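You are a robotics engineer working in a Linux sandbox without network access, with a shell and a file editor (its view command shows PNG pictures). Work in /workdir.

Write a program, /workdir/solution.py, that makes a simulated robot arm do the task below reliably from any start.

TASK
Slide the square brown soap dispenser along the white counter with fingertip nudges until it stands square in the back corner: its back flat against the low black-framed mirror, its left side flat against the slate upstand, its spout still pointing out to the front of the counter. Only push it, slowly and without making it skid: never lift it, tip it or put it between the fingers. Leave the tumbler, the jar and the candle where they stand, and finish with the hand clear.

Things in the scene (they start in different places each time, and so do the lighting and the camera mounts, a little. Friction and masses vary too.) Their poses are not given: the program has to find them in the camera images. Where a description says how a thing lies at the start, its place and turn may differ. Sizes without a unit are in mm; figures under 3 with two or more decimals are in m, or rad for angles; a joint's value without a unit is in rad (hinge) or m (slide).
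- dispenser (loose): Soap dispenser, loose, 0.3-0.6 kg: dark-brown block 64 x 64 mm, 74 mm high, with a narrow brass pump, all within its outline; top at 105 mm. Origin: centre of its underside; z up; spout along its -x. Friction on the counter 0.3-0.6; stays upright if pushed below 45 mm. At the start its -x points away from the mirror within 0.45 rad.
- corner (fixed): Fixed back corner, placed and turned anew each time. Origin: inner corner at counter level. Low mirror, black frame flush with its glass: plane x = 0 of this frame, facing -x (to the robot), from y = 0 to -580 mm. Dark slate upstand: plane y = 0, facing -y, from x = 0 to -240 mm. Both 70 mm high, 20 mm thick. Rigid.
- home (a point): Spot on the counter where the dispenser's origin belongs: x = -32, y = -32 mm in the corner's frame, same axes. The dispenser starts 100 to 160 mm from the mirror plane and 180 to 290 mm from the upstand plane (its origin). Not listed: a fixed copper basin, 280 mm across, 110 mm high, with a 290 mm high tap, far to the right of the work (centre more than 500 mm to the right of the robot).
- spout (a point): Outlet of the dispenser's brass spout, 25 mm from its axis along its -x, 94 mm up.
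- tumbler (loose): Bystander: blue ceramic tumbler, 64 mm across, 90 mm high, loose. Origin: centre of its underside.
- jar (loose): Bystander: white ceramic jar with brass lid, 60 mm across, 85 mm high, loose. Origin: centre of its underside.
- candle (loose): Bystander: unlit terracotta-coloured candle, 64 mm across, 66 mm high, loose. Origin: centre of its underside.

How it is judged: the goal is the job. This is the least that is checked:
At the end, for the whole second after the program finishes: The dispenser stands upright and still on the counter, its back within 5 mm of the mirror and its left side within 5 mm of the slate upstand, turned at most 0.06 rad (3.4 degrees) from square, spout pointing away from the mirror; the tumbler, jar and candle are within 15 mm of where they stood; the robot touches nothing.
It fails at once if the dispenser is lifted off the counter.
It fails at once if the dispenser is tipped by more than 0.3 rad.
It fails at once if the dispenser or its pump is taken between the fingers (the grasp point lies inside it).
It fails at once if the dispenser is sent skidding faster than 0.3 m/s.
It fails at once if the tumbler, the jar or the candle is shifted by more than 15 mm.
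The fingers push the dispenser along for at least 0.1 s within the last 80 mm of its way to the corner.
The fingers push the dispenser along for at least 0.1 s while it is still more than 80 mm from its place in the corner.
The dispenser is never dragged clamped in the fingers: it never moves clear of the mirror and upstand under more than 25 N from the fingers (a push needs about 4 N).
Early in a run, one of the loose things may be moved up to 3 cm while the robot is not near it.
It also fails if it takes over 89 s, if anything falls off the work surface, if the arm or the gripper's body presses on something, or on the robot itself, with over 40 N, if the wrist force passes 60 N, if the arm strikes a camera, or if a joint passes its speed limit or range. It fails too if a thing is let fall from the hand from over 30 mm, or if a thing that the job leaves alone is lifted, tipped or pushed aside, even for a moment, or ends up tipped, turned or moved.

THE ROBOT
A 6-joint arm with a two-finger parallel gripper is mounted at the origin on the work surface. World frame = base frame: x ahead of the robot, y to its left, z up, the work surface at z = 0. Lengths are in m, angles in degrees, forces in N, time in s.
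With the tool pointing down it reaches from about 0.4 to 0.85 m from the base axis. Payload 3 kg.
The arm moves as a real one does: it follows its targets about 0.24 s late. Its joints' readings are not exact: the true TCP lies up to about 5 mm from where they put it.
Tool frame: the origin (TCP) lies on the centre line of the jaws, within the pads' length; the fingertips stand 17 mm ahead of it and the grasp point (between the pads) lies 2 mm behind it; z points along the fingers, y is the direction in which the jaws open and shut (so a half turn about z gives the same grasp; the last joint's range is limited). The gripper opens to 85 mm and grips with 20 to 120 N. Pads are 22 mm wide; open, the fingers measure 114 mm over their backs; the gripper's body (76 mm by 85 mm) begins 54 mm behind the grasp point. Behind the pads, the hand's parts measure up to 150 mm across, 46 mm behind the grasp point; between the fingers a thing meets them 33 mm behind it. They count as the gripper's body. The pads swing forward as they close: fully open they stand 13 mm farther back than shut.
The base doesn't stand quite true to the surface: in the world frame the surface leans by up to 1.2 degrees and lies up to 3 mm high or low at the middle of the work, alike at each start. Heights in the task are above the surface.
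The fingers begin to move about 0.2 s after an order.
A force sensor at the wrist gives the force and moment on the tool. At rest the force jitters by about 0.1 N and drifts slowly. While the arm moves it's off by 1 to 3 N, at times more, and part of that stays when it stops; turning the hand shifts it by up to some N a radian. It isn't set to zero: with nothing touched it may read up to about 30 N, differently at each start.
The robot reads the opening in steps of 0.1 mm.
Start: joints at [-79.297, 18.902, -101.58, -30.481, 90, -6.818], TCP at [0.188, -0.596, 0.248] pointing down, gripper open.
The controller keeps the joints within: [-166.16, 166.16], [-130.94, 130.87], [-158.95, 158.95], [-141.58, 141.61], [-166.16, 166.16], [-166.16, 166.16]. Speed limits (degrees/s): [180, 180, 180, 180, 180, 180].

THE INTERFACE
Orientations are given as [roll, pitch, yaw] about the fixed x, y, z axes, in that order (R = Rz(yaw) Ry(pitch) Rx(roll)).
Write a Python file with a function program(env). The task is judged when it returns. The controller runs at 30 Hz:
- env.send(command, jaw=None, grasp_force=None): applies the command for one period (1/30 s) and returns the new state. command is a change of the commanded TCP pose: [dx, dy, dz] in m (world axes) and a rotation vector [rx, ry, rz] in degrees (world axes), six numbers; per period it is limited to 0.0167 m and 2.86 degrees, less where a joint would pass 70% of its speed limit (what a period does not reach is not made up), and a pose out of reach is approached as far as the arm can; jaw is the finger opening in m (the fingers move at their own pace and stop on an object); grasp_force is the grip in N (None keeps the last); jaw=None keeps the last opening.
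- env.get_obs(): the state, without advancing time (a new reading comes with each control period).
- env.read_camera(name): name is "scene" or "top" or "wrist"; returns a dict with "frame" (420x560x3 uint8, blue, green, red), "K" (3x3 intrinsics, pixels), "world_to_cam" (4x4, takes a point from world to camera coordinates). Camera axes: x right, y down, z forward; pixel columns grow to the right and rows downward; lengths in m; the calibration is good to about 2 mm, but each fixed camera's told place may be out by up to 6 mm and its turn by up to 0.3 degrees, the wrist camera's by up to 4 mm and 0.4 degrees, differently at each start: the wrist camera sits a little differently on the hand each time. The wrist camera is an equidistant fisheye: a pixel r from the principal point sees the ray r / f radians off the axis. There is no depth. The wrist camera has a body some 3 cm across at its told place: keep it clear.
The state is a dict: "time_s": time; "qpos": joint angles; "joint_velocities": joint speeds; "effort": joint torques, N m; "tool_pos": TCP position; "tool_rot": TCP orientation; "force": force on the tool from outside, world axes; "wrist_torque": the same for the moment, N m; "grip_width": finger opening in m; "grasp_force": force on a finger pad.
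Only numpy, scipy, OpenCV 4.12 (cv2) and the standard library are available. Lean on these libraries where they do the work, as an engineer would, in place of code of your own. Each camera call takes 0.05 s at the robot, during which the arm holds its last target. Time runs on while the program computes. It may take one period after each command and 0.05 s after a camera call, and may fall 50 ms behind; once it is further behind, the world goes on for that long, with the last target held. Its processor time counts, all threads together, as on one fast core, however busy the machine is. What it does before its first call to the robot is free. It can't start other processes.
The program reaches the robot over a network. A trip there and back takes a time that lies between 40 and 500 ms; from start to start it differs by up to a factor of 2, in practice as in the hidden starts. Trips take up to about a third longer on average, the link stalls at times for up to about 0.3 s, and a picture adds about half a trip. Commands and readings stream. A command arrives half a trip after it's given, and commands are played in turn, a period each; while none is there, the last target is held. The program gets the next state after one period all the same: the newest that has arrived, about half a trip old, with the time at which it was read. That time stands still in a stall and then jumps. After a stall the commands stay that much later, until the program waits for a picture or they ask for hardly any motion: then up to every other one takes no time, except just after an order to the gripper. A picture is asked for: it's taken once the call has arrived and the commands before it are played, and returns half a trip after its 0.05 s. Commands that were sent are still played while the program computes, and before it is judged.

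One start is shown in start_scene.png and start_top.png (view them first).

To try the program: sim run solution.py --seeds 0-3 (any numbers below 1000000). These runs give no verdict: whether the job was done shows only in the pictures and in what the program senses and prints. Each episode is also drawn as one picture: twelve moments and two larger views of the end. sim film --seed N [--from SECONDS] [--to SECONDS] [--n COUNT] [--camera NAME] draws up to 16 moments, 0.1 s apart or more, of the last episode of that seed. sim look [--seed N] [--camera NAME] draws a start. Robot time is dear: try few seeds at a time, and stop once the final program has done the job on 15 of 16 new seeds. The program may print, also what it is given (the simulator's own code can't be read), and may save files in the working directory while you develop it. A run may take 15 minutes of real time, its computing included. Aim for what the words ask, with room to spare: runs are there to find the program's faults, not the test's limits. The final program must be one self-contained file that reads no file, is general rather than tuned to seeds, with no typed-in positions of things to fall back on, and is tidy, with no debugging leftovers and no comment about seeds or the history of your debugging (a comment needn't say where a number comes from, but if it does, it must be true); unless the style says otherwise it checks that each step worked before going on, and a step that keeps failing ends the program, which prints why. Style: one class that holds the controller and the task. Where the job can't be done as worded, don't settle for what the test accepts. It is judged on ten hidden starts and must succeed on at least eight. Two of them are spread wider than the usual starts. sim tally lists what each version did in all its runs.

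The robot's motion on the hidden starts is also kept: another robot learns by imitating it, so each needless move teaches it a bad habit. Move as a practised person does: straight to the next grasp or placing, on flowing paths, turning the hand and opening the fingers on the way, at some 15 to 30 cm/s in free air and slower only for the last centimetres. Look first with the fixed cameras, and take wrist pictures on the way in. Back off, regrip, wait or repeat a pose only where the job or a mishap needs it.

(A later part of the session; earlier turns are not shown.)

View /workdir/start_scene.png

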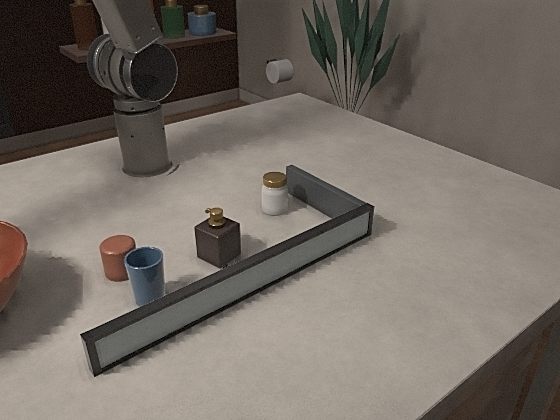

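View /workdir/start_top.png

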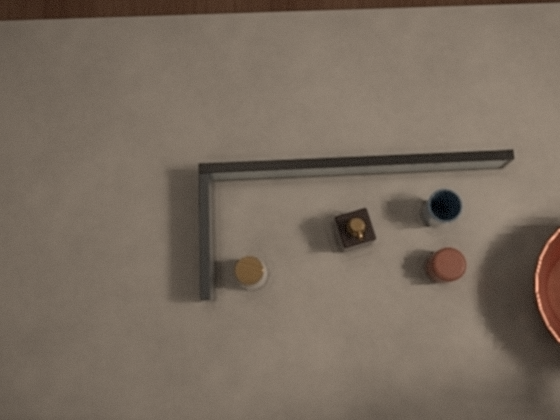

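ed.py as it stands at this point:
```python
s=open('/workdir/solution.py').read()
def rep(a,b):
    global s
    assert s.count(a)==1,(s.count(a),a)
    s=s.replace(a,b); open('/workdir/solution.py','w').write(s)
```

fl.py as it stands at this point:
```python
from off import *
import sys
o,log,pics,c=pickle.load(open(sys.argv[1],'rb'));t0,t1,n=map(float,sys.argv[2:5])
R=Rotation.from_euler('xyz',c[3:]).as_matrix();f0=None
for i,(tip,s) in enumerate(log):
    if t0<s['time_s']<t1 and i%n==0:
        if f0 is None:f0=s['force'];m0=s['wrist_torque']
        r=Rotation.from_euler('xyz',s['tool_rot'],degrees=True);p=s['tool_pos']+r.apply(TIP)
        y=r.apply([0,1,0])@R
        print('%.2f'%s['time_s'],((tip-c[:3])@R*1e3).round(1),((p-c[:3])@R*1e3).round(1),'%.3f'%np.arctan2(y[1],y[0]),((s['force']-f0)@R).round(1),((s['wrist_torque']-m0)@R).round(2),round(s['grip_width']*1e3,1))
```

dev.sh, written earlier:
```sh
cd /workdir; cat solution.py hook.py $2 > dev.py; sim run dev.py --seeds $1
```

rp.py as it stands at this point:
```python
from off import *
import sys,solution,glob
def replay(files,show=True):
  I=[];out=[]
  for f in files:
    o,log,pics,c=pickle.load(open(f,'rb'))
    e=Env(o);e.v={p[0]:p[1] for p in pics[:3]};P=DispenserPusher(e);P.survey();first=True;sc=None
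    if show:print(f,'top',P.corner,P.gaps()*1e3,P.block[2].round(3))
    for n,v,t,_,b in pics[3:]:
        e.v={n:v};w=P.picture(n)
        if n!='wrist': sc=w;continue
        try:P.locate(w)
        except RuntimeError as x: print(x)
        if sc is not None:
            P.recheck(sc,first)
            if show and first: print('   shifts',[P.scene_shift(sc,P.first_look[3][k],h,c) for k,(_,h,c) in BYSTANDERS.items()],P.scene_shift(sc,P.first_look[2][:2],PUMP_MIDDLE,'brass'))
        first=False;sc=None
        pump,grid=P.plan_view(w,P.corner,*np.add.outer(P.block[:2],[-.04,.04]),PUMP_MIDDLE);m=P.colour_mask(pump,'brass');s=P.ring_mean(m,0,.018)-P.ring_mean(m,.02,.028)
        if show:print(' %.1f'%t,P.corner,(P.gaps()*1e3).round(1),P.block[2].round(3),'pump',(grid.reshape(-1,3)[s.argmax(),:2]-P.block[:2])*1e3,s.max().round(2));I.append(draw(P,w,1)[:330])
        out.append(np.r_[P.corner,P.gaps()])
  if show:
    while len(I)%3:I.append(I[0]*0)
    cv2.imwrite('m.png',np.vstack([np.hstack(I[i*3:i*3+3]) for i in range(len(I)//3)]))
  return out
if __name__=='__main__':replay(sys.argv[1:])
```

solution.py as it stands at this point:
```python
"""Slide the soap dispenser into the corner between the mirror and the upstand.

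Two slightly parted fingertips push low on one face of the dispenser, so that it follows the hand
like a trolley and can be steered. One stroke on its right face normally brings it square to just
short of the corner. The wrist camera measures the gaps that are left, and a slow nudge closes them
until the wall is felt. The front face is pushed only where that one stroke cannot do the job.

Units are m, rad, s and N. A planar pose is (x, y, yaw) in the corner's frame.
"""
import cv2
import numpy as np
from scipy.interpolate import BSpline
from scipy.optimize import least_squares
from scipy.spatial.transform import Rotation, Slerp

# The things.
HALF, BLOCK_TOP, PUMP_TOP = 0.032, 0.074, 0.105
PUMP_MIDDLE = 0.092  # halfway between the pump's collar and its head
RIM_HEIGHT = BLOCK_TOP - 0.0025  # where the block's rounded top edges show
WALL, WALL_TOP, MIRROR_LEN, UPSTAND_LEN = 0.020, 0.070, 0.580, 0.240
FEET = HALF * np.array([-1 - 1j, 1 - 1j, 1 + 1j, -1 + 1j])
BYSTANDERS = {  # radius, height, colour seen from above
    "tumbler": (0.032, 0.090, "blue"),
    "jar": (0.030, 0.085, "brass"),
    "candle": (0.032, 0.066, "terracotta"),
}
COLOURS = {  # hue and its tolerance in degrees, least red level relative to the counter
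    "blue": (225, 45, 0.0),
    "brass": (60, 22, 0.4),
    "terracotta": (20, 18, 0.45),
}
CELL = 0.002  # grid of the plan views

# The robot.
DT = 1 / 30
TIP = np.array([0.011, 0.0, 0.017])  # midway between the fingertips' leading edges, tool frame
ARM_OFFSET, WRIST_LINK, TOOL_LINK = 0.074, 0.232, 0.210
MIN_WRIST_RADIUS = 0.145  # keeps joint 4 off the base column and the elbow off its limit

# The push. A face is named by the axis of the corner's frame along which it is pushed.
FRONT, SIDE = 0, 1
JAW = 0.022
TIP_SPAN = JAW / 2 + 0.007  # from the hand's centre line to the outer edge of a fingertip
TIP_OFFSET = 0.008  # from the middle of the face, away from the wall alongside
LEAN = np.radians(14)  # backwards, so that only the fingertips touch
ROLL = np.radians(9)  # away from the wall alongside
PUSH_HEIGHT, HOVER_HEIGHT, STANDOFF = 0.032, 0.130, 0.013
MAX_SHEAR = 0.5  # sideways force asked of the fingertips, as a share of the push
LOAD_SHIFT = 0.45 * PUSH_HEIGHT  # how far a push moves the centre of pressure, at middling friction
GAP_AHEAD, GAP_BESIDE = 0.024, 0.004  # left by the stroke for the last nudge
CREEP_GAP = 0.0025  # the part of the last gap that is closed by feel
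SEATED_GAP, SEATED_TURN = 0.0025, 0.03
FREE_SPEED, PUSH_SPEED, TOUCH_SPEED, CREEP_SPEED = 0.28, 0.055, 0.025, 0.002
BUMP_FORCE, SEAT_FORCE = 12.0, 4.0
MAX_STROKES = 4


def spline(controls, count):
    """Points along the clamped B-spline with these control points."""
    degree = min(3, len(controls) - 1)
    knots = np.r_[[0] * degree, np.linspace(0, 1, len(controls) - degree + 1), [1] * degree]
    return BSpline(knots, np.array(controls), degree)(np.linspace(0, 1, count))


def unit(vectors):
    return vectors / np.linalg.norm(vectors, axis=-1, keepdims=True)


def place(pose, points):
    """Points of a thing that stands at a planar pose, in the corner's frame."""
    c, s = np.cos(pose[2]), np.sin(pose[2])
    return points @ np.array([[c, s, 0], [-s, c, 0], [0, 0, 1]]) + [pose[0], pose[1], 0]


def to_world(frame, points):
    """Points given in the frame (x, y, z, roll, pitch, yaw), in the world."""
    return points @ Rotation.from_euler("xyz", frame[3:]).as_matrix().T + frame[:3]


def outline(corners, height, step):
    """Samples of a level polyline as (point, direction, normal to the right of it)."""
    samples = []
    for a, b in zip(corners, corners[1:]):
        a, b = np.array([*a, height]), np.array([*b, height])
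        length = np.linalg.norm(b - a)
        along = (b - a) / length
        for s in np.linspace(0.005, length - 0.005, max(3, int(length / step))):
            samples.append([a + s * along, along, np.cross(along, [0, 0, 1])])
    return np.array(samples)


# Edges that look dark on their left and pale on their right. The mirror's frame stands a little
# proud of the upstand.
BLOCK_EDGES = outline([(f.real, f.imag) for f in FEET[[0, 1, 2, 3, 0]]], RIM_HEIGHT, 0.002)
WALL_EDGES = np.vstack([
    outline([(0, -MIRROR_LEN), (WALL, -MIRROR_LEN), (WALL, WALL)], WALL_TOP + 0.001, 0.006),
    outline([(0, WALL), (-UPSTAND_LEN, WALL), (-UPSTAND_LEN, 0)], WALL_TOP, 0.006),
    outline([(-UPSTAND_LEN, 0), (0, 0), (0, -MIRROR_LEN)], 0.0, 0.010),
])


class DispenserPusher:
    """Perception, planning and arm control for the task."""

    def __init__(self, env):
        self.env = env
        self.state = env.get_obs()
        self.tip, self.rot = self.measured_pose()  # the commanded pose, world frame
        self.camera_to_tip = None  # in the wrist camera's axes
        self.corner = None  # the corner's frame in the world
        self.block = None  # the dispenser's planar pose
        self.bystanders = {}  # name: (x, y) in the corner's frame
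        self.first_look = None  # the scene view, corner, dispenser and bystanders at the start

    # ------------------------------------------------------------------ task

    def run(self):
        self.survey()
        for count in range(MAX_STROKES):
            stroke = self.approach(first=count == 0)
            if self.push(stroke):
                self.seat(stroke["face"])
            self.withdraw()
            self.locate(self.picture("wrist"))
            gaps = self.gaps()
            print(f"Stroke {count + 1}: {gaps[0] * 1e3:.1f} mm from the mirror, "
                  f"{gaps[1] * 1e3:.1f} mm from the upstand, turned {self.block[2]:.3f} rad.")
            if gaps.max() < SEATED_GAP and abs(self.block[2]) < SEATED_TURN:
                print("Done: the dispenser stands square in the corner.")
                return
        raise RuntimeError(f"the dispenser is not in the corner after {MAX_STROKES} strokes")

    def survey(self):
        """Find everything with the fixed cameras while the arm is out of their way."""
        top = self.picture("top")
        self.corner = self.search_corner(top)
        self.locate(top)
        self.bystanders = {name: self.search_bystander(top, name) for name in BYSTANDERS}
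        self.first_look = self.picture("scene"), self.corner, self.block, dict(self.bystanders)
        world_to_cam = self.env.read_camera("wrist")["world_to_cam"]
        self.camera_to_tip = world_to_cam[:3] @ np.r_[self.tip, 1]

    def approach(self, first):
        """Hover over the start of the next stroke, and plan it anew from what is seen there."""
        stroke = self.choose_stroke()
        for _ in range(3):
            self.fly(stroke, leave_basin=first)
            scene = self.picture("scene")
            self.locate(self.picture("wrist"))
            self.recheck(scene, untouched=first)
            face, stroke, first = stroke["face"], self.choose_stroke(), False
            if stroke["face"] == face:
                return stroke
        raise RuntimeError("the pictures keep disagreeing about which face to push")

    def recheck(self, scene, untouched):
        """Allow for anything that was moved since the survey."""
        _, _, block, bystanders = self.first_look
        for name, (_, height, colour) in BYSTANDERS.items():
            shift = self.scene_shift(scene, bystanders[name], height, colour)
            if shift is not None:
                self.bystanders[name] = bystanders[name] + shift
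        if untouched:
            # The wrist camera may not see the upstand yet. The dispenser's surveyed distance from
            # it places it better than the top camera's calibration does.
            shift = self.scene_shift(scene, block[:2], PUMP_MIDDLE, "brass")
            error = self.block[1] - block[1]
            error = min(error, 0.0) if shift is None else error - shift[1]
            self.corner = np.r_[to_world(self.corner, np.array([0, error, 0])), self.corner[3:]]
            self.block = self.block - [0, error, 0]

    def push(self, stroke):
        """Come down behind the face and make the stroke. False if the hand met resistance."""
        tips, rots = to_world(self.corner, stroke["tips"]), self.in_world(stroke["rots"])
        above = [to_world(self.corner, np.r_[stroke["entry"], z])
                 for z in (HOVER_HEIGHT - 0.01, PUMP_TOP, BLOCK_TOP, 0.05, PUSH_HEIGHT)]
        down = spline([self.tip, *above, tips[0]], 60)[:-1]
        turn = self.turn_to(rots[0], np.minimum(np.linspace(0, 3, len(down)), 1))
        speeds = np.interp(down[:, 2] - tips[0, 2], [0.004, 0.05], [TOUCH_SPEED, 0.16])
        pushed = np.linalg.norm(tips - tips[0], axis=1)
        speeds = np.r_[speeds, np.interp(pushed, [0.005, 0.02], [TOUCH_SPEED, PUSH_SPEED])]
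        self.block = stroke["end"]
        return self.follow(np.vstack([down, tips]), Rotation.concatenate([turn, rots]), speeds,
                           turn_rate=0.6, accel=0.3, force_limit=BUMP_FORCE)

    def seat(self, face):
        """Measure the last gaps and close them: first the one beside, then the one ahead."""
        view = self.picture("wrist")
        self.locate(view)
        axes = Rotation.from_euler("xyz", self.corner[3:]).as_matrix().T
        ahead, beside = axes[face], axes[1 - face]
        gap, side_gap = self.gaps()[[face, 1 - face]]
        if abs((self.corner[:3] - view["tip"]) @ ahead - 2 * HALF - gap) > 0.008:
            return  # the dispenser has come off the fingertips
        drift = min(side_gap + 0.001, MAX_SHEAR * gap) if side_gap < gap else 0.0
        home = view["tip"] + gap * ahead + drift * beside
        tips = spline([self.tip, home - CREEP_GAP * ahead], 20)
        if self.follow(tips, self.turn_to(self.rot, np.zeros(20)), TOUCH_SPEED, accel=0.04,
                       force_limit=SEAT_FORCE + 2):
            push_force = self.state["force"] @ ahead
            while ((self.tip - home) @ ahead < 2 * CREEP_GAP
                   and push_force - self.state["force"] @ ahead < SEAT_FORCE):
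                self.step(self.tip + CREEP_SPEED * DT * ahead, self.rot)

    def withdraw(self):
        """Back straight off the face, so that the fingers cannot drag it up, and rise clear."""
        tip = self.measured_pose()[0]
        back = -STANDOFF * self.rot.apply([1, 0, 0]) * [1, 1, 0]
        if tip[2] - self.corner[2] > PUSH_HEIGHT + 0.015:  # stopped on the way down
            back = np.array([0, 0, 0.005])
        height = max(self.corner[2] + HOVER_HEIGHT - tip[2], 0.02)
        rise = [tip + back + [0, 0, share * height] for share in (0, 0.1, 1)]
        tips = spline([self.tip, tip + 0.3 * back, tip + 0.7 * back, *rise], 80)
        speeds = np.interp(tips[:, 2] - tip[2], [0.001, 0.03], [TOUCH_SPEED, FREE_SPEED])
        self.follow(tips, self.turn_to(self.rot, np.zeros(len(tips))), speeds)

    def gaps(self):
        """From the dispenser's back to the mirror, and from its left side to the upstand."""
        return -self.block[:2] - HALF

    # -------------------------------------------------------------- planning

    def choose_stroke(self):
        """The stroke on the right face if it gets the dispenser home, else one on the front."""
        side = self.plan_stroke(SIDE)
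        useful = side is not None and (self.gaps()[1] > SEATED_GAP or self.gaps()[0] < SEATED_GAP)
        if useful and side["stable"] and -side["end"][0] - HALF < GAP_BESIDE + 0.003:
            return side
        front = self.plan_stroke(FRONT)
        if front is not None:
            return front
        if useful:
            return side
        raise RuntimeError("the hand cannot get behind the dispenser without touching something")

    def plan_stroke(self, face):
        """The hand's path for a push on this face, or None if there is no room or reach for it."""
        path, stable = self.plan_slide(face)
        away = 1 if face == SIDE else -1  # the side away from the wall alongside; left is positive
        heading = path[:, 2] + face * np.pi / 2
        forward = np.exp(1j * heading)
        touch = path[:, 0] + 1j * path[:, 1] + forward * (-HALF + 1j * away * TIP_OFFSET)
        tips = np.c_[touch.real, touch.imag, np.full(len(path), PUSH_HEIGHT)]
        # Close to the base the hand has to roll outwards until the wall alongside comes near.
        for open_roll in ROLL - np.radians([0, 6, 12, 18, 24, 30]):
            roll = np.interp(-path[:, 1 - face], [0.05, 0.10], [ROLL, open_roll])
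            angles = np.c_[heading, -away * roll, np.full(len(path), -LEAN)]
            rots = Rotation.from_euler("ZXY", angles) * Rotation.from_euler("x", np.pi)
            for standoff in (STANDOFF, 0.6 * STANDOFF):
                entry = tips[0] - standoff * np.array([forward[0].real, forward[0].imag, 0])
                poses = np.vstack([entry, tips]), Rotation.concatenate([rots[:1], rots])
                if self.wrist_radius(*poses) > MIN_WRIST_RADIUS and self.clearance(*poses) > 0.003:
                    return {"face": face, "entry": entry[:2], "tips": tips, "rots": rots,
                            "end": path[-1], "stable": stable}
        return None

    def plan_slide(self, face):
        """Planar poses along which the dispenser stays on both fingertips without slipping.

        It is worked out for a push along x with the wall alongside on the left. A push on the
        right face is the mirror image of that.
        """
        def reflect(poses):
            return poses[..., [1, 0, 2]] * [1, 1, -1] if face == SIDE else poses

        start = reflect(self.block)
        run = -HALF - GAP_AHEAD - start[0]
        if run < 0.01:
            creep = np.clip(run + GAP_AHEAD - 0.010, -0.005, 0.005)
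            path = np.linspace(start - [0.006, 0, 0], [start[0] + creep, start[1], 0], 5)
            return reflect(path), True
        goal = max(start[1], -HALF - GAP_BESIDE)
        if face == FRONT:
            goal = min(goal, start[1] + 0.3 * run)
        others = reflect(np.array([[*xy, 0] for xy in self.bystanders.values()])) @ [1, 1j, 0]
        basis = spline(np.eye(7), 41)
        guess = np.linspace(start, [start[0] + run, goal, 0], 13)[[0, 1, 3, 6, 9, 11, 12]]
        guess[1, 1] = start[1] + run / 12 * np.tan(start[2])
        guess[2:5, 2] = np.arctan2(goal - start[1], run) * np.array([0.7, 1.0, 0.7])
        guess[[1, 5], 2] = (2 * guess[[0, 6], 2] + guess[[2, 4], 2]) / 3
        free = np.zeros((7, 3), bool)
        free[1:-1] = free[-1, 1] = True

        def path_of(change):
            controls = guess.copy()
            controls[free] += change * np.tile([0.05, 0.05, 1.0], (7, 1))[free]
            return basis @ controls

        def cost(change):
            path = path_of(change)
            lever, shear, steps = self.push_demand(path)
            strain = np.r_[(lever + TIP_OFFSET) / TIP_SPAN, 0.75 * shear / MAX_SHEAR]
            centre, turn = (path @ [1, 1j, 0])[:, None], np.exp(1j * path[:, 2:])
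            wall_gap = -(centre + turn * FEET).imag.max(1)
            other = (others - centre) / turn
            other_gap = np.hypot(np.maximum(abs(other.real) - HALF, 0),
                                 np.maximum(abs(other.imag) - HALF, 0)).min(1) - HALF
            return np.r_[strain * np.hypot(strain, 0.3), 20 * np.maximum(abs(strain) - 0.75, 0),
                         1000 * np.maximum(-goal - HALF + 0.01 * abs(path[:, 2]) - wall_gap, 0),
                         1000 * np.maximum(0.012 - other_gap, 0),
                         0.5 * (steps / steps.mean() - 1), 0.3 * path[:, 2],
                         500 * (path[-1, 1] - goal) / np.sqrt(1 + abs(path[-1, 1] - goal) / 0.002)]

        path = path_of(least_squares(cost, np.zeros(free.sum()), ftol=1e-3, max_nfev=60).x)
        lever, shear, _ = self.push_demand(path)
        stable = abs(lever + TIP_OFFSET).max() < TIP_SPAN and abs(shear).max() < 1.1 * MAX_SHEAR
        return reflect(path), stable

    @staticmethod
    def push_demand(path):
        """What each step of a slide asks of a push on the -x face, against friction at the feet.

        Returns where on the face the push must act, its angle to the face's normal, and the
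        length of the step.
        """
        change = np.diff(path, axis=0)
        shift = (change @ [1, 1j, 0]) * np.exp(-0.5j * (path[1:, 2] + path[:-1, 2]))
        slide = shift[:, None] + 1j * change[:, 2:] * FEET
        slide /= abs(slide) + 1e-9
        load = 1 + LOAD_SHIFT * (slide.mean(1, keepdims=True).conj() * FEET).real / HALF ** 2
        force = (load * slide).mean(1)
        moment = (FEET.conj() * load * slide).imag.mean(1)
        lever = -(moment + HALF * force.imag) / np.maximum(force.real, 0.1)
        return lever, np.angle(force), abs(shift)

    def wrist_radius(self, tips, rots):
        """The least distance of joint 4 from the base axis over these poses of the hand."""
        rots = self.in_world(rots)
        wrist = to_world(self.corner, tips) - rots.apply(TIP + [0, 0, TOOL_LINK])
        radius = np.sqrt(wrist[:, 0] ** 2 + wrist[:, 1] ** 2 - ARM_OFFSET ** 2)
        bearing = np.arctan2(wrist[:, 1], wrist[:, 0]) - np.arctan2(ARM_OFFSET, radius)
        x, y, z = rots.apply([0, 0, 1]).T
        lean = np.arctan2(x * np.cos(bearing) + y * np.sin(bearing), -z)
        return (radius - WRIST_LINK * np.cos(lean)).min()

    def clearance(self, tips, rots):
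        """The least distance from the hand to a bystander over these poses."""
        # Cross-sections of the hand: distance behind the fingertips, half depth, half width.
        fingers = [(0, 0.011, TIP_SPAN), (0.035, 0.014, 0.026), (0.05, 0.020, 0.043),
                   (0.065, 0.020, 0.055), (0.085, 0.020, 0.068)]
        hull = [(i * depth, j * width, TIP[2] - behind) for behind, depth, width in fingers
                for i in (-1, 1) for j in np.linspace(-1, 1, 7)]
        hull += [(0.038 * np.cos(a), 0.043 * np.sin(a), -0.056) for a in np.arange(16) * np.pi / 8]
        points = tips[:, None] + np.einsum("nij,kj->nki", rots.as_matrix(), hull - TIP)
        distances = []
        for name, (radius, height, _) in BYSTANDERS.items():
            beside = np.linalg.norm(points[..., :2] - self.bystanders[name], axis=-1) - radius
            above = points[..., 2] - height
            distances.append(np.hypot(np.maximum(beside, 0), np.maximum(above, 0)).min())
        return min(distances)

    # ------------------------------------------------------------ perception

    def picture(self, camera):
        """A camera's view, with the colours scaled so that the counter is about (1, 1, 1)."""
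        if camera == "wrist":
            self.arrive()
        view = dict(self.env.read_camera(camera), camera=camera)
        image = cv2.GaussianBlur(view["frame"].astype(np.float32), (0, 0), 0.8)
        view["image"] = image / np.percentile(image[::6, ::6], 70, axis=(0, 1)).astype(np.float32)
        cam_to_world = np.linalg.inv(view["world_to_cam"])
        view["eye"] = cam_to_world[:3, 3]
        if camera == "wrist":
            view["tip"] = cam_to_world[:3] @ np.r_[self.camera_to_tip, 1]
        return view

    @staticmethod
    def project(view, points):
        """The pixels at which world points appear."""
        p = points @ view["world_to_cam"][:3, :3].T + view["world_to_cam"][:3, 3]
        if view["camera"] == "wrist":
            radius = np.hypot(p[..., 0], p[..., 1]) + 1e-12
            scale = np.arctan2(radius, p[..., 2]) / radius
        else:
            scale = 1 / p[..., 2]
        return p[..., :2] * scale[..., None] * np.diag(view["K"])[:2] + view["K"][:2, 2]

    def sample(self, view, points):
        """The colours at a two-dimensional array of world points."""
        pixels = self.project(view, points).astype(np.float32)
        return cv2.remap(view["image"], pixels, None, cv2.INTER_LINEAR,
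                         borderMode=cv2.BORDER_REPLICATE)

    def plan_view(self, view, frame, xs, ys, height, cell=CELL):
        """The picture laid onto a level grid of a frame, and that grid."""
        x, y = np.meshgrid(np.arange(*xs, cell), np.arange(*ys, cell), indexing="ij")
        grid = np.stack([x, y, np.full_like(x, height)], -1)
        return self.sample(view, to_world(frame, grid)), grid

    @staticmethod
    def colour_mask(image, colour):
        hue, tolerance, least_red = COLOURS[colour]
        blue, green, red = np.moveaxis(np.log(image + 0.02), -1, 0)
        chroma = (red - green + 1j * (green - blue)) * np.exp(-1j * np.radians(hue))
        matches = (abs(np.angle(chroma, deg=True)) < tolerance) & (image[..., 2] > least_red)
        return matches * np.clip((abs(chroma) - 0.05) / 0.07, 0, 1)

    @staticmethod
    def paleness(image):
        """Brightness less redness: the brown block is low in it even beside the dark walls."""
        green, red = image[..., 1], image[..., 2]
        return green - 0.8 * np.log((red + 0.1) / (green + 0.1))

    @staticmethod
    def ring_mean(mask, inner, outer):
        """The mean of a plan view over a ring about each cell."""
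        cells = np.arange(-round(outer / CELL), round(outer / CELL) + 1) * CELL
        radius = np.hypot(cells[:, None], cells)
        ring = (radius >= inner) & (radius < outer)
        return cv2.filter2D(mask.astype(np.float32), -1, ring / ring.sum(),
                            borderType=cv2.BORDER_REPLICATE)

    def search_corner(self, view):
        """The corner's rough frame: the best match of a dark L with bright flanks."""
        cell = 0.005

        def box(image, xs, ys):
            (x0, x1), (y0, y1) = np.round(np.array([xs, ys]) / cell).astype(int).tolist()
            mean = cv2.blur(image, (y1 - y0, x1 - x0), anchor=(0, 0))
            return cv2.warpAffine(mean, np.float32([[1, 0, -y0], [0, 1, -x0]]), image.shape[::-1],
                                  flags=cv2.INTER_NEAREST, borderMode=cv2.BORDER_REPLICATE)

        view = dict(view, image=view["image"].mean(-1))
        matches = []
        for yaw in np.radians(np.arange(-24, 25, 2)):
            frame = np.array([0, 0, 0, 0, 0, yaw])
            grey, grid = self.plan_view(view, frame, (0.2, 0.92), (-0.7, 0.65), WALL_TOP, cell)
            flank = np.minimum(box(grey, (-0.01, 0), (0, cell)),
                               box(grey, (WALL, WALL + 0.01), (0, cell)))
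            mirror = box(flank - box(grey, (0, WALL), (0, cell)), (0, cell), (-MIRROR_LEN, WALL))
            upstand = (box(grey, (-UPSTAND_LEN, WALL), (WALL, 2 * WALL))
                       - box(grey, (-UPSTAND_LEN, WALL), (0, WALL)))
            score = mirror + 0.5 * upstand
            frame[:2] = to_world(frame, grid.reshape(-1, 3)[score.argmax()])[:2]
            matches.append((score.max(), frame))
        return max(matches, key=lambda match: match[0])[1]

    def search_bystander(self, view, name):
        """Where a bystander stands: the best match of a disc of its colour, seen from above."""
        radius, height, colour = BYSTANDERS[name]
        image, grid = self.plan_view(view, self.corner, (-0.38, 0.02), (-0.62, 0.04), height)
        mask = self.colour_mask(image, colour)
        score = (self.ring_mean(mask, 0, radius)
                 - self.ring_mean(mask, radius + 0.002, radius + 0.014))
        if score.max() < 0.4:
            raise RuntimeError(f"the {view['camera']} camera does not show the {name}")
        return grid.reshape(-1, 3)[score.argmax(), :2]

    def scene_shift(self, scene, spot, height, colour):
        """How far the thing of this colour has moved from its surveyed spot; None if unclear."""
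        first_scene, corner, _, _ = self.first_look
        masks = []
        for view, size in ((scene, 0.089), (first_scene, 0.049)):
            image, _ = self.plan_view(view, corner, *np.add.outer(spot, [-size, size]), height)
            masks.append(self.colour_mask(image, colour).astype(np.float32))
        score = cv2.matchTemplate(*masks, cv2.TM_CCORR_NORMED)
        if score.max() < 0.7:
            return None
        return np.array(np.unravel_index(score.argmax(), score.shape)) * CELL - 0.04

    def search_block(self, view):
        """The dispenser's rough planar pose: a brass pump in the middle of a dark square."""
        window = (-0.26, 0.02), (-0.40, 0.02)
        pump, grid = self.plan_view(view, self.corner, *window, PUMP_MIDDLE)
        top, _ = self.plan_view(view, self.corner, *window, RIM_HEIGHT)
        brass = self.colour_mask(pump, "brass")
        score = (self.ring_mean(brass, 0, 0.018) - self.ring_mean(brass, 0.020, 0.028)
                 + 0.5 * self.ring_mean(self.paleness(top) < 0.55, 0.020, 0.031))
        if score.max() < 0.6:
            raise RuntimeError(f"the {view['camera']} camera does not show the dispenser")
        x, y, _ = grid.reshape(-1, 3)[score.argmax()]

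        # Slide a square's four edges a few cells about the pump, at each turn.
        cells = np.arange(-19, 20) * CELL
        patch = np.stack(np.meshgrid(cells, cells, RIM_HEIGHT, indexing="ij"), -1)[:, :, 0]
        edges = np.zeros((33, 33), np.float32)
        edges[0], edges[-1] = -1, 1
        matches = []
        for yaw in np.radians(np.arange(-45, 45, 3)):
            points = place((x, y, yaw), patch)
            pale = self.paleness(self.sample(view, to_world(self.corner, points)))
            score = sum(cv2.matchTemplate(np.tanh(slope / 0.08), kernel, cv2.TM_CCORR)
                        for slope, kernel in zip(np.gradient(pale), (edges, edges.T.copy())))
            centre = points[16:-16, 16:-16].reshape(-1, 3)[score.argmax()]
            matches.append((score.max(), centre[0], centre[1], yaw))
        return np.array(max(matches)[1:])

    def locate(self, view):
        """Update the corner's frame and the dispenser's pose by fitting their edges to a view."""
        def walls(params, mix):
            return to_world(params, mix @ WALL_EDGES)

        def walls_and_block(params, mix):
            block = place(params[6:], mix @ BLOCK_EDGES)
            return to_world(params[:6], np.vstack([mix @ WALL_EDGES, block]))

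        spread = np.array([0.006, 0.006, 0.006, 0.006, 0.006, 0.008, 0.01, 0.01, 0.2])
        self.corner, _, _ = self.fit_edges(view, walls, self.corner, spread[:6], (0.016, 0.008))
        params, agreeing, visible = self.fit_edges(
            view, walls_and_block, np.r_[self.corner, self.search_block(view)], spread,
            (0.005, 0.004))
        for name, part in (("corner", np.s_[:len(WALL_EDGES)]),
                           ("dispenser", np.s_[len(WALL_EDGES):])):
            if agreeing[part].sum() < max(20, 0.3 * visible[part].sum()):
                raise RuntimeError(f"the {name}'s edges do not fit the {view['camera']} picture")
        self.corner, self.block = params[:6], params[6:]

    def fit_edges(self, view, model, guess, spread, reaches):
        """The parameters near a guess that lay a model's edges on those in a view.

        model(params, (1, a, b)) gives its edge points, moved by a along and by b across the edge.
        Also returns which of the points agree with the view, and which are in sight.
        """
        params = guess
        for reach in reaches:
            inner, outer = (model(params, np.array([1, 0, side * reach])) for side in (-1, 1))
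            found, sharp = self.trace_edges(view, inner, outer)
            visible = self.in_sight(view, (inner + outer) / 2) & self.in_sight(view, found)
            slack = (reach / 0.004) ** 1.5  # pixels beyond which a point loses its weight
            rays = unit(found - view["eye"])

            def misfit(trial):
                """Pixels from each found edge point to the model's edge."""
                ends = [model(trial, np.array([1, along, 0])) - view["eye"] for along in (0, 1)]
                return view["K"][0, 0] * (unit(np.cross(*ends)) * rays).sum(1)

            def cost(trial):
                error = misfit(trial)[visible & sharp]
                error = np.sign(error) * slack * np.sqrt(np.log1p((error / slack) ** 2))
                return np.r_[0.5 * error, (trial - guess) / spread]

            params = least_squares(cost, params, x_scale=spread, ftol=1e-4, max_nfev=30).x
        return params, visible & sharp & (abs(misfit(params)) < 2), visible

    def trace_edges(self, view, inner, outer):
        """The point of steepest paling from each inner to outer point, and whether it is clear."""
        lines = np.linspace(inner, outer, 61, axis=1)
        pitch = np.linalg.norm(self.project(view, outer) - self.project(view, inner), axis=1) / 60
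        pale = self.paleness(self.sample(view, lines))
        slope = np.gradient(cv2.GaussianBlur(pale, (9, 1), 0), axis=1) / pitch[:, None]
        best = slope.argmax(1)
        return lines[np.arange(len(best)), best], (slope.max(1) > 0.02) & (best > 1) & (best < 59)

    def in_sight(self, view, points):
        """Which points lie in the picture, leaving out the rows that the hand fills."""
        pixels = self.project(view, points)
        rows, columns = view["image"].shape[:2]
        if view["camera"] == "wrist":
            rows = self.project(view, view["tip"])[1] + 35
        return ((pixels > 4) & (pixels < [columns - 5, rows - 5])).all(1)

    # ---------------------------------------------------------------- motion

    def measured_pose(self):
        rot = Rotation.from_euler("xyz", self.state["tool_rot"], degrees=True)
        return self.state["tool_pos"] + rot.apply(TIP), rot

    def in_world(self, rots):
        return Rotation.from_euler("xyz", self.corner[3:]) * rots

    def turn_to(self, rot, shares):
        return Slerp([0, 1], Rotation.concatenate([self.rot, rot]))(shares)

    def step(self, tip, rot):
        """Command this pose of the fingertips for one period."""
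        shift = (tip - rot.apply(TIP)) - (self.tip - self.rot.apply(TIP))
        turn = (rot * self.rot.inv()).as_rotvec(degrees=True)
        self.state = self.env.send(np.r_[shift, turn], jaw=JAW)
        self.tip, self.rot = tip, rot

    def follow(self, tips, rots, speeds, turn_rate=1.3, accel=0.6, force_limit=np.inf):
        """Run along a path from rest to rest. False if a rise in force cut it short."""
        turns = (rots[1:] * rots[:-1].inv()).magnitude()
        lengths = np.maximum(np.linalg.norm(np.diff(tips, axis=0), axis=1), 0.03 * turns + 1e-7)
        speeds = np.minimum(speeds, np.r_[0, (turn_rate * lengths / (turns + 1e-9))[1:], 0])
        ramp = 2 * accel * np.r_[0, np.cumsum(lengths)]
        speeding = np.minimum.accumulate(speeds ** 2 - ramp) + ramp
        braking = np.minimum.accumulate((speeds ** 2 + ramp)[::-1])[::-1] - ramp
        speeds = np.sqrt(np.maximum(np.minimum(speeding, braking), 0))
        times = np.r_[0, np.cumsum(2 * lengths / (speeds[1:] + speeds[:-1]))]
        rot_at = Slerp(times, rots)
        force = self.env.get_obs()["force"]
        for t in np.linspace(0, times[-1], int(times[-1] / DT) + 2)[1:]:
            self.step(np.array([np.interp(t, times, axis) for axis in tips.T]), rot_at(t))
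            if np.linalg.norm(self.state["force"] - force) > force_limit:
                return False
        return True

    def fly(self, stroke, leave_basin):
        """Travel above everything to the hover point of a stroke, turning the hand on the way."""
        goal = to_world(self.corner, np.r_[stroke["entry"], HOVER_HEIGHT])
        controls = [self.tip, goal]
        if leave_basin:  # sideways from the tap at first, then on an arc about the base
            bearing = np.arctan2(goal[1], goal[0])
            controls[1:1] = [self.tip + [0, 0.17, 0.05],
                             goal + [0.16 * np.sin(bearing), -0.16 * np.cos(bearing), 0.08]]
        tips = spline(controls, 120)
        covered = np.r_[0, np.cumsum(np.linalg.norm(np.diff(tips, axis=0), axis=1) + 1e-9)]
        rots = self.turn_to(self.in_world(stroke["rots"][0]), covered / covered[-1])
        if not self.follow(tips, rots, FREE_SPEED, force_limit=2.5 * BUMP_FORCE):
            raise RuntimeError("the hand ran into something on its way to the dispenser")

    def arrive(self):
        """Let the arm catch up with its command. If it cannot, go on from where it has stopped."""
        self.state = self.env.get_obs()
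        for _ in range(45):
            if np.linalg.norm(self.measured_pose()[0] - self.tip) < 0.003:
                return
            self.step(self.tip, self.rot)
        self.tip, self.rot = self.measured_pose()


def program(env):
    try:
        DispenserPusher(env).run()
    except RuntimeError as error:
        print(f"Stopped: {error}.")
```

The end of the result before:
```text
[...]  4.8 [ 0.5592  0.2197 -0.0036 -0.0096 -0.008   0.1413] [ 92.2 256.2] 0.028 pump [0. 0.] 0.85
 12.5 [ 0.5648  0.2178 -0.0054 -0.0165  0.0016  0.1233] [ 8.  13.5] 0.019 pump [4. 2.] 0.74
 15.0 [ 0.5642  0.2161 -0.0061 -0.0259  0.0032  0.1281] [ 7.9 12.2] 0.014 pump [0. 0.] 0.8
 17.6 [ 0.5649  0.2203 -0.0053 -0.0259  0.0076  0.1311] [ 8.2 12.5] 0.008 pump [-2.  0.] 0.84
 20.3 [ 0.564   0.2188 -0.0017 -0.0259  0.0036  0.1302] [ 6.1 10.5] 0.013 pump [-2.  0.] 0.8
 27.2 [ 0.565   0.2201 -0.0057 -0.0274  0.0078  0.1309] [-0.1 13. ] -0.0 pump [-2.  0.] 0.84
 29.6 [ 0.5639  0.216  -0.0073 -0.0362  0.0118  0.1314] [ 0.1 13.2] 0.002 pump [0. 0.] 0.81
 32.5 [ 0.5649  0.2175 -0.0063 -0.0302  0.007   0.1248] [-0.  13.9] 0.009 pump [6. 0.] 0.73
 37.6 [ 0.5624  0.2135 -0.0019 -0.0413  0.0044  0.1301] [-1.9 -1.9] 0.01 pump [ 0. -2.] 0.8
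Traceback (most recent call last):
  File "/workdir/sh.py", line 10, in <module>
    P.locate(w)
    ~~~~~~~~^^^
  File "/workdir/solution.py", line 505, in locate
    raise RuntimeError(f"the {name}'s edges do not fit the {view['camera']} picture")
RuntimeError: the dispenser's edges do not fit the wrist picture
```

```bash
cd /workdir; python3 - <<'E'
from ed import rep
rep("np.sign(error) * slack * np","np.sign(error) * np")
rep("*window, PUMP_MIDDLE)","*window, PUMP_TOP - 0.002)")
rep("self.ring_mean(brass, 0, 0.018) - self.ring_mean(brass, 0.020, 0.028)","self.ring_mean(brass, 0, 0.015) - self.ring_mean(brass, 0.016, 0.022)")
rep("np.arange(-19, 20)","np.arange(-20, 21)")
E
sed -i "s/\[-.04,.04\]),PUMP_MIDDLE)/[-.04,.04]),.103)/; s/P.ring_mean(m,0,.018)-P.ring_mean(m,.02,.028)/P.ring_mean(m,0,.015)-P.ring_mean(m,.016,.022)/" rp.py
export OMP_NUM_THREADS=1 OPENBLAS_NUM_THREADS=1; python3 rp.py data/r00[89].pkl data/r01*.pkl; python3 sh.py
```

```text
data/r008.pkl top [ 0.6527  0.1791 -0.0032 -0.0029  0.0071 -0.0773] [ 94.3329 154.1801] -0.462
   shifts [array([0., 0.]), array([0., 0.]), array([0., 0.])] [0. 0.]
 5.0 [ 0.6464  0.1729 -0.0054 -0.0078  0.0087 -0.0709] [ 95.1 154.2] -0.456 pump [0. 2.] 0.79
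 10.9 [ 0.6505  0.1743 -0.0058 -0.0114  0.0125 -0.0786] [ 9.3 25. ] 0.004 pump [0. 0.] 0.69
 16.1 [ 0.6479  0.1709 -0.0033 -0.0182  0.0135 -0.0794] [ 0.1 -1.8] 0.005 pump [-4. -2.] 0.82
data/r009.pkl top [ 0.5419  0.2045 -0.0011 -0.0018  0.0062  0.0561] [ 82.8661 244.7836] 0.006
   shifts [array([0., 0.]), array([0., 0.]), array([0., 0.])] [0. 0.]
 5.0 [ 0.5389  0.2069 -0.0022 -0.0044  0.007   0.0602] [ 83.6 244.8] 0.009 pump [0. 0.] 0.81
 12.3 [ 0.5461  0.2084 -0.0061 -0.0085  0.0066  0.0568] [10.5 29.4] -0.003 pump [4. 2.] 0.66
 17.3 [ 0.5414  0.204  -0.0004 -0.0074  0.0108  0.0487] [-0.8 -1.8] 0.006 pump [-2. -2.] 0.79
data/r010.pkl top [ 0.6745  0.1866 -0.0038 -0.0057  0.0029 -0.0578] [110.7651 185.0162] -0.317
   shifts [array([0., 0.]), array([0., 0.]), array([0., 0.])] [0. 0.]
 5.6 [ 0.6673  0.18   -0.0065 -0.0072  0.003  -0.0575] [111.4 185. ] -0.325 pump [-2.  0.] 0.76
 12.6 [ 0.67    0.1803 -0.0077 -0.0084  0.0088 -0.069 ] [ 8.5 21. ] 0.005 pump [0. 0.] 0.69
 18.4 [ 0.6671  0.1774 -0.0031 -0.0136  0.0076 -0.0675] [-0.9 -2.3] 0.0 pump [-4. -2.] 0.8
data/r011.pkl top [ 0.5609  0.2316 -0.0067 -0.0007  0.0087  0.1395] [ 93.5924 254.6944] 0.031
   shifts [array([0., 0.]), array([0., 0.]), array([0., 0.])] [0. 0.]
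 4.8 [ 0.5594  0.2189 -0.0044 -0.0056  0.0086  0.1444] [ 94.3 254.7] 0.026 pump [-2.  0.] 0.78
 12.5 [ 0.5645  0.2185 -0.0057 -0.0079  0.0126  0.131 ] [ 9.  13.4] 0.013 pump [2. 0.] 0.67
 15.0 [ 0.5636  0.217  -0.006  -0.0116  0.0143  0.1333] [ 8.4 12. ] 0.011 pump [-2.  0.] 0.77
 17.6 [ 0.5644  0.2211 -0.0053 -0.0122  0.0161  0.1354] [ 8.5 12.3] 0.005 pump [-2.  0.] 0.87
 20.3 [ 0.5647  0.2212 -0.0044 -0.0143  0.0158  0.135 ] [ 8.7 12.4] 0.007 pump [-2.  0.] 0.87
 27.2 [ 0.5643  0.2207 -0.0057 -0.0168  0.0181  0.1346] [ 0.2 12.8] -0.004 pump [-2.  0.] 0.89
 29.6 [ 0.5633  0.2169 -0.0071 -0.0195  0.0216  0.1359] [ 0.5 12.9] -0.001 pump [-2.  0.] 0.77
 32.5 [ 0.5644  0.218  -0.0061 -0.0173  0.0172  0.1317] [ 0.6 13.5] 0.005 pump [2. 0.] 0.67
 37.6 [ 0.5621  0.2149 -0.0027 -0.0224  0.0165  0.1345] [-1.  -1.9] 0.007 pump [-2. -2.] 0.8
[ 0.4723  4.1721  3.8456 -0.4462  0.7704 -0.3931 -7.3809 -0.1239  0.5415]
[ 0.6475  0.1767 -0.0072 -0.0145  0.0146 -0.0755] [ 95.7467 159.024 ]
[ 0.6509  0.1749 -0.0067 -0.0261  0.0149 -0.0817] [ 9.7857 26.7207]
[ 0.6471  0.1694 -0.0029 -0.0186  0.0154 -0.0793] [-0.1867 -3.258 ]
[ 0.54    0.2065 -0.0046 -0.0121  0.0133  0.0557] [ 84.1512 245.4901]
[ 0.5469  0.2088 -0.0069 -0.0227  0.      0.0482] [10.4915 31.079 ]
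[ 0.5406  0.2021 -0.0001 -0.0111  0.0165  0.0501] [-1.0552 -3.3466]
[ 0.6681  0.183  -0.008  -0.0109  0.0121 -0.0603] [112.3583 188.7408]
[ 0.6701  0.1813 -0.0081 -0.0135  0.0129 -0.0682] [ 9.0061 22.3704]
[ 0.6673  0.1757 -0.0028 -0.0135 -0.0009 -0.0713] [-1.1637 -3.786 ]
[ 0.5599  0.2185 -0.006  -0.0117  0.0121  0.1417] [ 94.4995 255.1012]
[ 0.5645  0.2191 -0.006  -0.0145  0.0121  0.1291] [ 9.111  14.5835]
[ 0.5634  0.2149 -0.0063 -0.0287  0.0135  0.1315] [ 8.0738 11.3448]
[ 0.5642  0.2195 -0.0051 -0.0126  0.0161  0.1352] [ 8.2419 10.7742]
[ 0.5647  0.2217 -0.0047 -0.0201  0.0136  0.1311] [ 8.5055 13.5306]
[ 0.5639  0.2194 -0.0056 -0.0127  0.0227  0.136 ] [-0.0228 11.3209]
[ 0.5622  0.2158 -0.0069 -0.0175  0.0354  0.1408] [ 0.6645 11.7531]
[ 0.5645  0.2189 -0.0059 -0.0158  0.0104  0.1286] [ 0.3795 14.3466]
[ 0.5621  0.2134 -0.0021 -0.0211  0.0127  0.1327] [-1.4063 -3.3763]
```

```bash
cd /workdir; python3 - <<'E'
from ed import rep
rep("CREEP_GAP = 0.0025","CREEP_GAP = 0.0035")
rep("(self.tip - home) @ ahead < 2 * CREEP_GAP","(self.tip - home) @ ahead < CREEP_GAP")
rep("0.0025, 0.03","0.002, 0.03")
rep("if score.max() < 0.6:","if score.max() < 0.55:")
E
python3 fl.py data/r009.pkl 12.2 17 5; sh dev.sh 4-9 | grep -v drawn
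```

```text
12.38 [-44.8 -88.2  29.1] [-44.6 -88.5  29.6] 0.010 [0. 0. 0.] [0. 0. 0.] 22.0
12.56 [-44.4 -87.4  29.1] [-44.6 -88.4  29.6] 0.010 [ 0.1 -0.1  0.1] [0.01 0.   0.  ] 22.0
12.69 [-43.9 -86.2  29.1] [-44.6 -88.4  29.6] 0.010 [0.1 0.1 0.1] [-0.02  0.02  0.  ] 22.0
12.89 [-42.8 -83.7  29.1] [-44.3 -87.8  29.8] 0.011 [ 0.2 -0.  -0.1] [-0.   -0.    0.01] 22.0
13.06 [-41.3 -80.3  29.2] [-43.8 -86.8  30. ] 0.013 [-0.1 -0.1  0. ] [-0.    0.03  0.01] 22.0
13.22 [-39.6 -76.5  29.3] [-42.7 -84.8  30.5] 0.012 [-0.4 -0.1  0.2] [-0.01  0.02  0.02] 22.0
13.33 [-38.  -72.8  29.4] [-41.8 -82.9  31. ] 0.012 [-0.5 -0.2  0.5] [0.02 0.04 0.  ] 22.0
13.53 [-36.3 -69.   29.4] [-39.5 -78.6  32. ] 0.011 [-0.4 -0.2 -0.6] [-0.    0.01  0.  ] 22.0
13.72 [-34.9 -65.8  29.5] [-37.9 -74.3  31.8] 0.010 [-0.3 -0.7  2. ] [ 0.03 -0.03 -0.02] 22.0
13.88 [-33.9 -63.5  29.5] [-36.7 -71.   30.8] 0.010 [-0.3 -0.8  2.2] [ 0.05 -0.01  0.01] 22.0
14.05 [-33.5 -62.5  29.6] [-35.5 -67.7  30.3] 0.010 [-1.   0.2  2.5] [ 0.07 -0.    0.03] 22.0
14.22 [-33.2 -61.8  29.6] [-34.5 -65.   30.1] 0.010 [-0.9 -0.8  1.3] [-0.03  0.18  0.04] 22.0
14.39 [-33.2 -61.4  29.6] [-33.8 -63.5  30.1] 0.010 [-1.1 -0.6  0.9] [-0.06  0.19  0.02] 22.0
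14.54 [-33.2 -61.1  29.6] [-33.4 -62.6  30.1] 0.010 [-1.1 -0.4  0.6] [-0.06  0.17  0.03] 22.0
14.72 [-33.2 -60.8  29.6] [-33.2 -62.2  30. ] 0.010 [-3.6 -2.9  1.9] [-0.43  0.53  0.07] 22.0
14.88 [-33.2 -60.4  29.6] [-33.1 -62.   30. ] 0.010 [-5.  -4.8  3.2] [-0.7   0.73  0.1 ] 22.0
14.93 [-33.1 -63.9  29.8] [-33.1 -62.   30. ] 0.010 [-5.2 -5.4  3.7] [-0.76  0.76  0.08] 22.0
15.22 [-32.9 -68.   30. ] [-33.1 -61.9  29.9] 0.009 [-6.8 -8.1  6.2] [-1.1   0.99  0.11] 22.0
15.37 [-32.7 -72.1  30.1] [-33.1 -61.9  29.9] 0.009 [-7.  -8.5  6.7] [-1.16  1.02  0.11] 22.0
15.56 [-32.7 -74.4  34.5] [-33.1 -61.9  29.9] 0.009 [-6.7 -8.5  7.5] [-1.13  1.    0.09] 22.0
15.72 [-32.9 -74.8  51.6] [-33.7 -62.7  28.9] 0.012 [0.7 0.9 0.8] [ 0.19 -0.04  0.01] 22.0
15.89 [-33.4 -75.1  84.3] [-33.3 -67.9  28.1] 0.013 [0.2 0.5 0.2] [ 0.18 -0.03  0.  ] 22.0
16.06 [-33.8 -75.3 111.4] [-30.9 -72.3  33. ] 0.011 [-0.3  0.5  0. ] [ 0.16 -0.06  0.  ] 22.0
16.23 [-33.9 -75.4 121.6] [-31.4 -74.3  45.1] 0.010 [1.2 0.  1.4] [ 0.18 -0.04  0.03] 22.0
16.38 [-34.  -75.4 123.3] [-31.1 -75.1  68. ] 0.010 [-0.   0.5  1.3] [ 0.18 -0.06  0.01] 22.0
16.55 [-34.  -75.4 123.3] [-31.2 -75.5  95.4] 0.010 [0.8 0.4 0.9] [ 0.19 -0.06 -0.  ] 22.0
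16.70 [-34.  -75.4 123.3] [-32.7 -75.5 111.4] 0.010 [-0.  -0.3  2.1] [ 0.17 -0.04 -0.  ] 22.0
16.87 [-34.  -75.4 123.3] [-34.1 -75.6 119.6] 0.010 [0.2 1.3 0.4] [ 0.17 -0.04  0.01] 22.0
seed 4: stopped at 1.11 s: the program stopped with an error, or used up its computing time (1.11 s, 0.14 s of it while the program computed)
  peaks (forces smoothed over 0.04 s; joint_speed as a share of its limit): {'wrist_N': 0.02, 'joint_speed': 0.0}
  printed:
    Traceback (most recent call last):
      File "/workdir/dev.py", line 647, in program
        try: r.P.run()
             ~~~~~~~^^
      File "/workdir/dev.py", line 120, in run
        stroke = self.approach(first=count == 0)
      File "/workdir/dev.py", line 145, in approach
        stroke = self.choose_stroke()
      File "/workdir/dev.py", line 635, in choose_stroke
        k=super().choose_stroke();print('   plan',k['face'],k['stable'],k['end'].round(3),[(v*1e3).round().astype(int).tolist() for v in s.bystanders.values()],len(s.scene_bias));return k
                                                                                                                                                                    ^^^^^^^^^^^^
    AttributeError: 'Dev' object has no attribute 'scene_bias'. Did you mean: 'scene_shift'?
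    0.4 top [ 0.625   0.2266 -0.0055 -0.0022  0.0074 -0.0641] gaps [ 74.  197.8] -0.014 tip [0. 0. 0.]
    /workdir/data/r013.pkl
seed 5: stopped at 1.59 s: the program stopped with an error, or used up its computing time (1.59 s, 0.13 s of it while the program computed)
  peaks (forces smoothed over 0.04 s; joint_speed as a share of its limit): {'wrist_N': 0.02, 'joint_speed': 0.0}
  printed:
    Traceback (most recent call last):
      File "/workdir/dev.py", line 647, in program
        try: r.P.run()
             ~~~~~~~^^
      File "/workdir/dev.py", line 120, in run
        stroke = self.approach(first=count == 0)
      File "/workdir/dev.py", line 145, in approach
        stroke = self.choose_stroke()
      File "/workdir/dev.py", line 635, in choose_stroke
        k=super().choose_stroke();print('   plan',k['face'],k['stable'],k['end'].round(3),[(v*1e3).round().astype(int).tolist() for v in s.bystanders.values()],len(s.scene_bias));return k
                                                                                                                                                                    ^^^^^^^^^^^^
    AttributeError: 'Dev' object has no attribute 'scene_bias'. Did you mean: 'scene_shift'?
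    0.6 top [ 0.6279  0.2614 -0.0049  0.0005  0.0072 -0.0164] gaps [124.3 146.6] -0.239 tip [0. 0. 0.]
    /workdir/data/r015.pkl
seed 6: stopped at 1.36 s: the program stopped with an error, or used up its computing time (1.36 s, 0.15 s of it while the program computed)
  peaks (forces smoothed over 0.04 s; joint_speed as a share of its limit): {'wrist_N': 0.02, 'joint_speed': 0.0}
  printed:
    Traceback (most recent call last):
      File "/workdir/dev.py", line 647, in program
        try: r.P.run()
             ~~~~~~~^^
      File "/workdir/dev.py", line 120, in run
        stroke = self.approach(first=count == 0)
      File "/workdir/dev.py", line 145, in approach
        stroke = self.choose_stroke()
      File "/workdir/dev.py", line 635, in choose_stroke
        k=super().choose_stroke();print('   plan',k['face'],k['stable'],k['end'].round(3),[(v*1e3).round().astype(int).tolist() for v in s.bystanders.values()],len(s.scene_bias));return k
                                                                                                                                                                    ^^^^^^^^^^^^
    AttributeError: 'Dev' object has no attribute 'scene_bias'. Did you mean: 'scene_shift'?
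    0.4 top [ 0.5701  0.2537 -0.0033 -0.0022  0.0063  0.0104] gaps [ 85.7 243.9] 0.309 tip [0. 0. 0.]
    /workdir/data/r014.pkl
seed 7: stopped at 1.15 s: the program stopped with an error, or used up its computing time (1.15 s, 0.17 s of it while the program computed)
  peaks (forces smoothed over 0.04 s; joint_speed as a share of its limit): {'wrist_N': 0.02, 'joint_speed': 0.0}
  printed:
    Traceback (most recent call last):
      File "/workdir/dev.py", line 647, in program
        try: r.P.run()
             ~~~~~~~^^
      File "/workdir/dev.py", line 120, in run
        stroke = self.approach(first=count == 0)
      File "/workdir/dev.py", line 145, in approach
        stroke = self.choose_stroke()
      File "/workdir/dev.py", line 635, in choose_stroke
        k=super().choose_stroke();print('   plan',k['face'],k['stable'],k['end'].round(3),[(v*1e3).round().astype(int).tolist() for v in s.bystanders.values()],len(s.scene_bias));return k
                                                                                                                                                                    ^^^^^^^^^^^^
    AttributeError: 'Dev' object has no attribute 'scene_bias'. Did you mean: 'scene_shift'?
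    0.4 top [ 0.56    0.2893 -0.0048 -0.003   0.006  -0.0241] gaps [ 79.  205.9] -0.202 tip [0. 0. 0.]
    /workdir/data/r012.pkl
seed 8: stopped at 1.55 s: the program stopped with an error, or used up its computing time (1.55 s, 0.12 s of it while the program computed)
  peaks (forces smoothed over 0.04 s; joint_speed as a share of its limit): {'wrist_N': 0.02, 'joint_speed': 0.0}
  printed:
    Traceback (most recent call last):
      File "/workdir/dev.py", line 647, in program
        try: r.P.run()
             ~~~~~~~^^
      File "/workdir/dev.py", line 120, in run
        stroke = self.approach(first=count == 0)
      File "/workdir/dev.py", line 145, in approach
        stroke = self.choose_stroke()
      File "/workdir/dev.py", line 635, in choose_stroke
        k=super().choose_stroke();print('   plan',k['face'],k['stable'],k['end'].round(3),[(v*1e3).round().astype(int).tolist() for v in s.bystanders.values()],len(s.scene_bias));return k
                                                                                                                                                                    ^^^^^^^^^^^^
    AttributeError: 'Dev' object has no attribute 'scene_bias'. Did you mean: 'scene_shift'?
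    0.5 top [ 0.6421  0.2441 -0.0032 -0.0017  0.0071  0.1002] gaps [120.3 204.9] -0.225 tip [0. 0. 0.]
    /workdir/data/r017.pkl
seed 9: stopped at 1.24 s: the program stopped with an error, or used up its computing time (1.24 s, 0.12 s of it while the program computed)
  peaks (forces smoothed over 0.04 s; joint_speed as a share of its limit): {'wrist_N': 0.02, 'joint_speed': 0.0}
  printed:
    Traceback (most recent call last):
      File "/workdir/dev.py", line 647, in program
        try: r.P.run()
             ~~~~~~~^^
      File "/workdir/dev.py", line 120, in run
        stroke = self.approach(first=count == 0)
      File "/workdir/dev.py", line 145, in approach
        stroke = self.choose_stroke()
      File "/workdir/dev.py", line 635, in choose_stroke
        k=super().choose_stroke();print('   plan',k['face'],k['stable'],k['end'].round(3),[(v*1e3).round().astype(int).tolist() for v in s.bystanders.values()],len(s.scene_bias));return k
                                                                                                                                                                    ^^^^^^^^^^^^
    AttributeError: 'Dev' object has no attribute 'scene_bias'. Did you mean: 'scene_shift'?
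    0.4 top [ 0.6695  0.1898 -0.0032 -0.0007  0.0049  0.0982] gaps [124.9 209.1] -0.392 tip [0. 0. 0.]
    /workdir/data/r016.pkl
6 run
```

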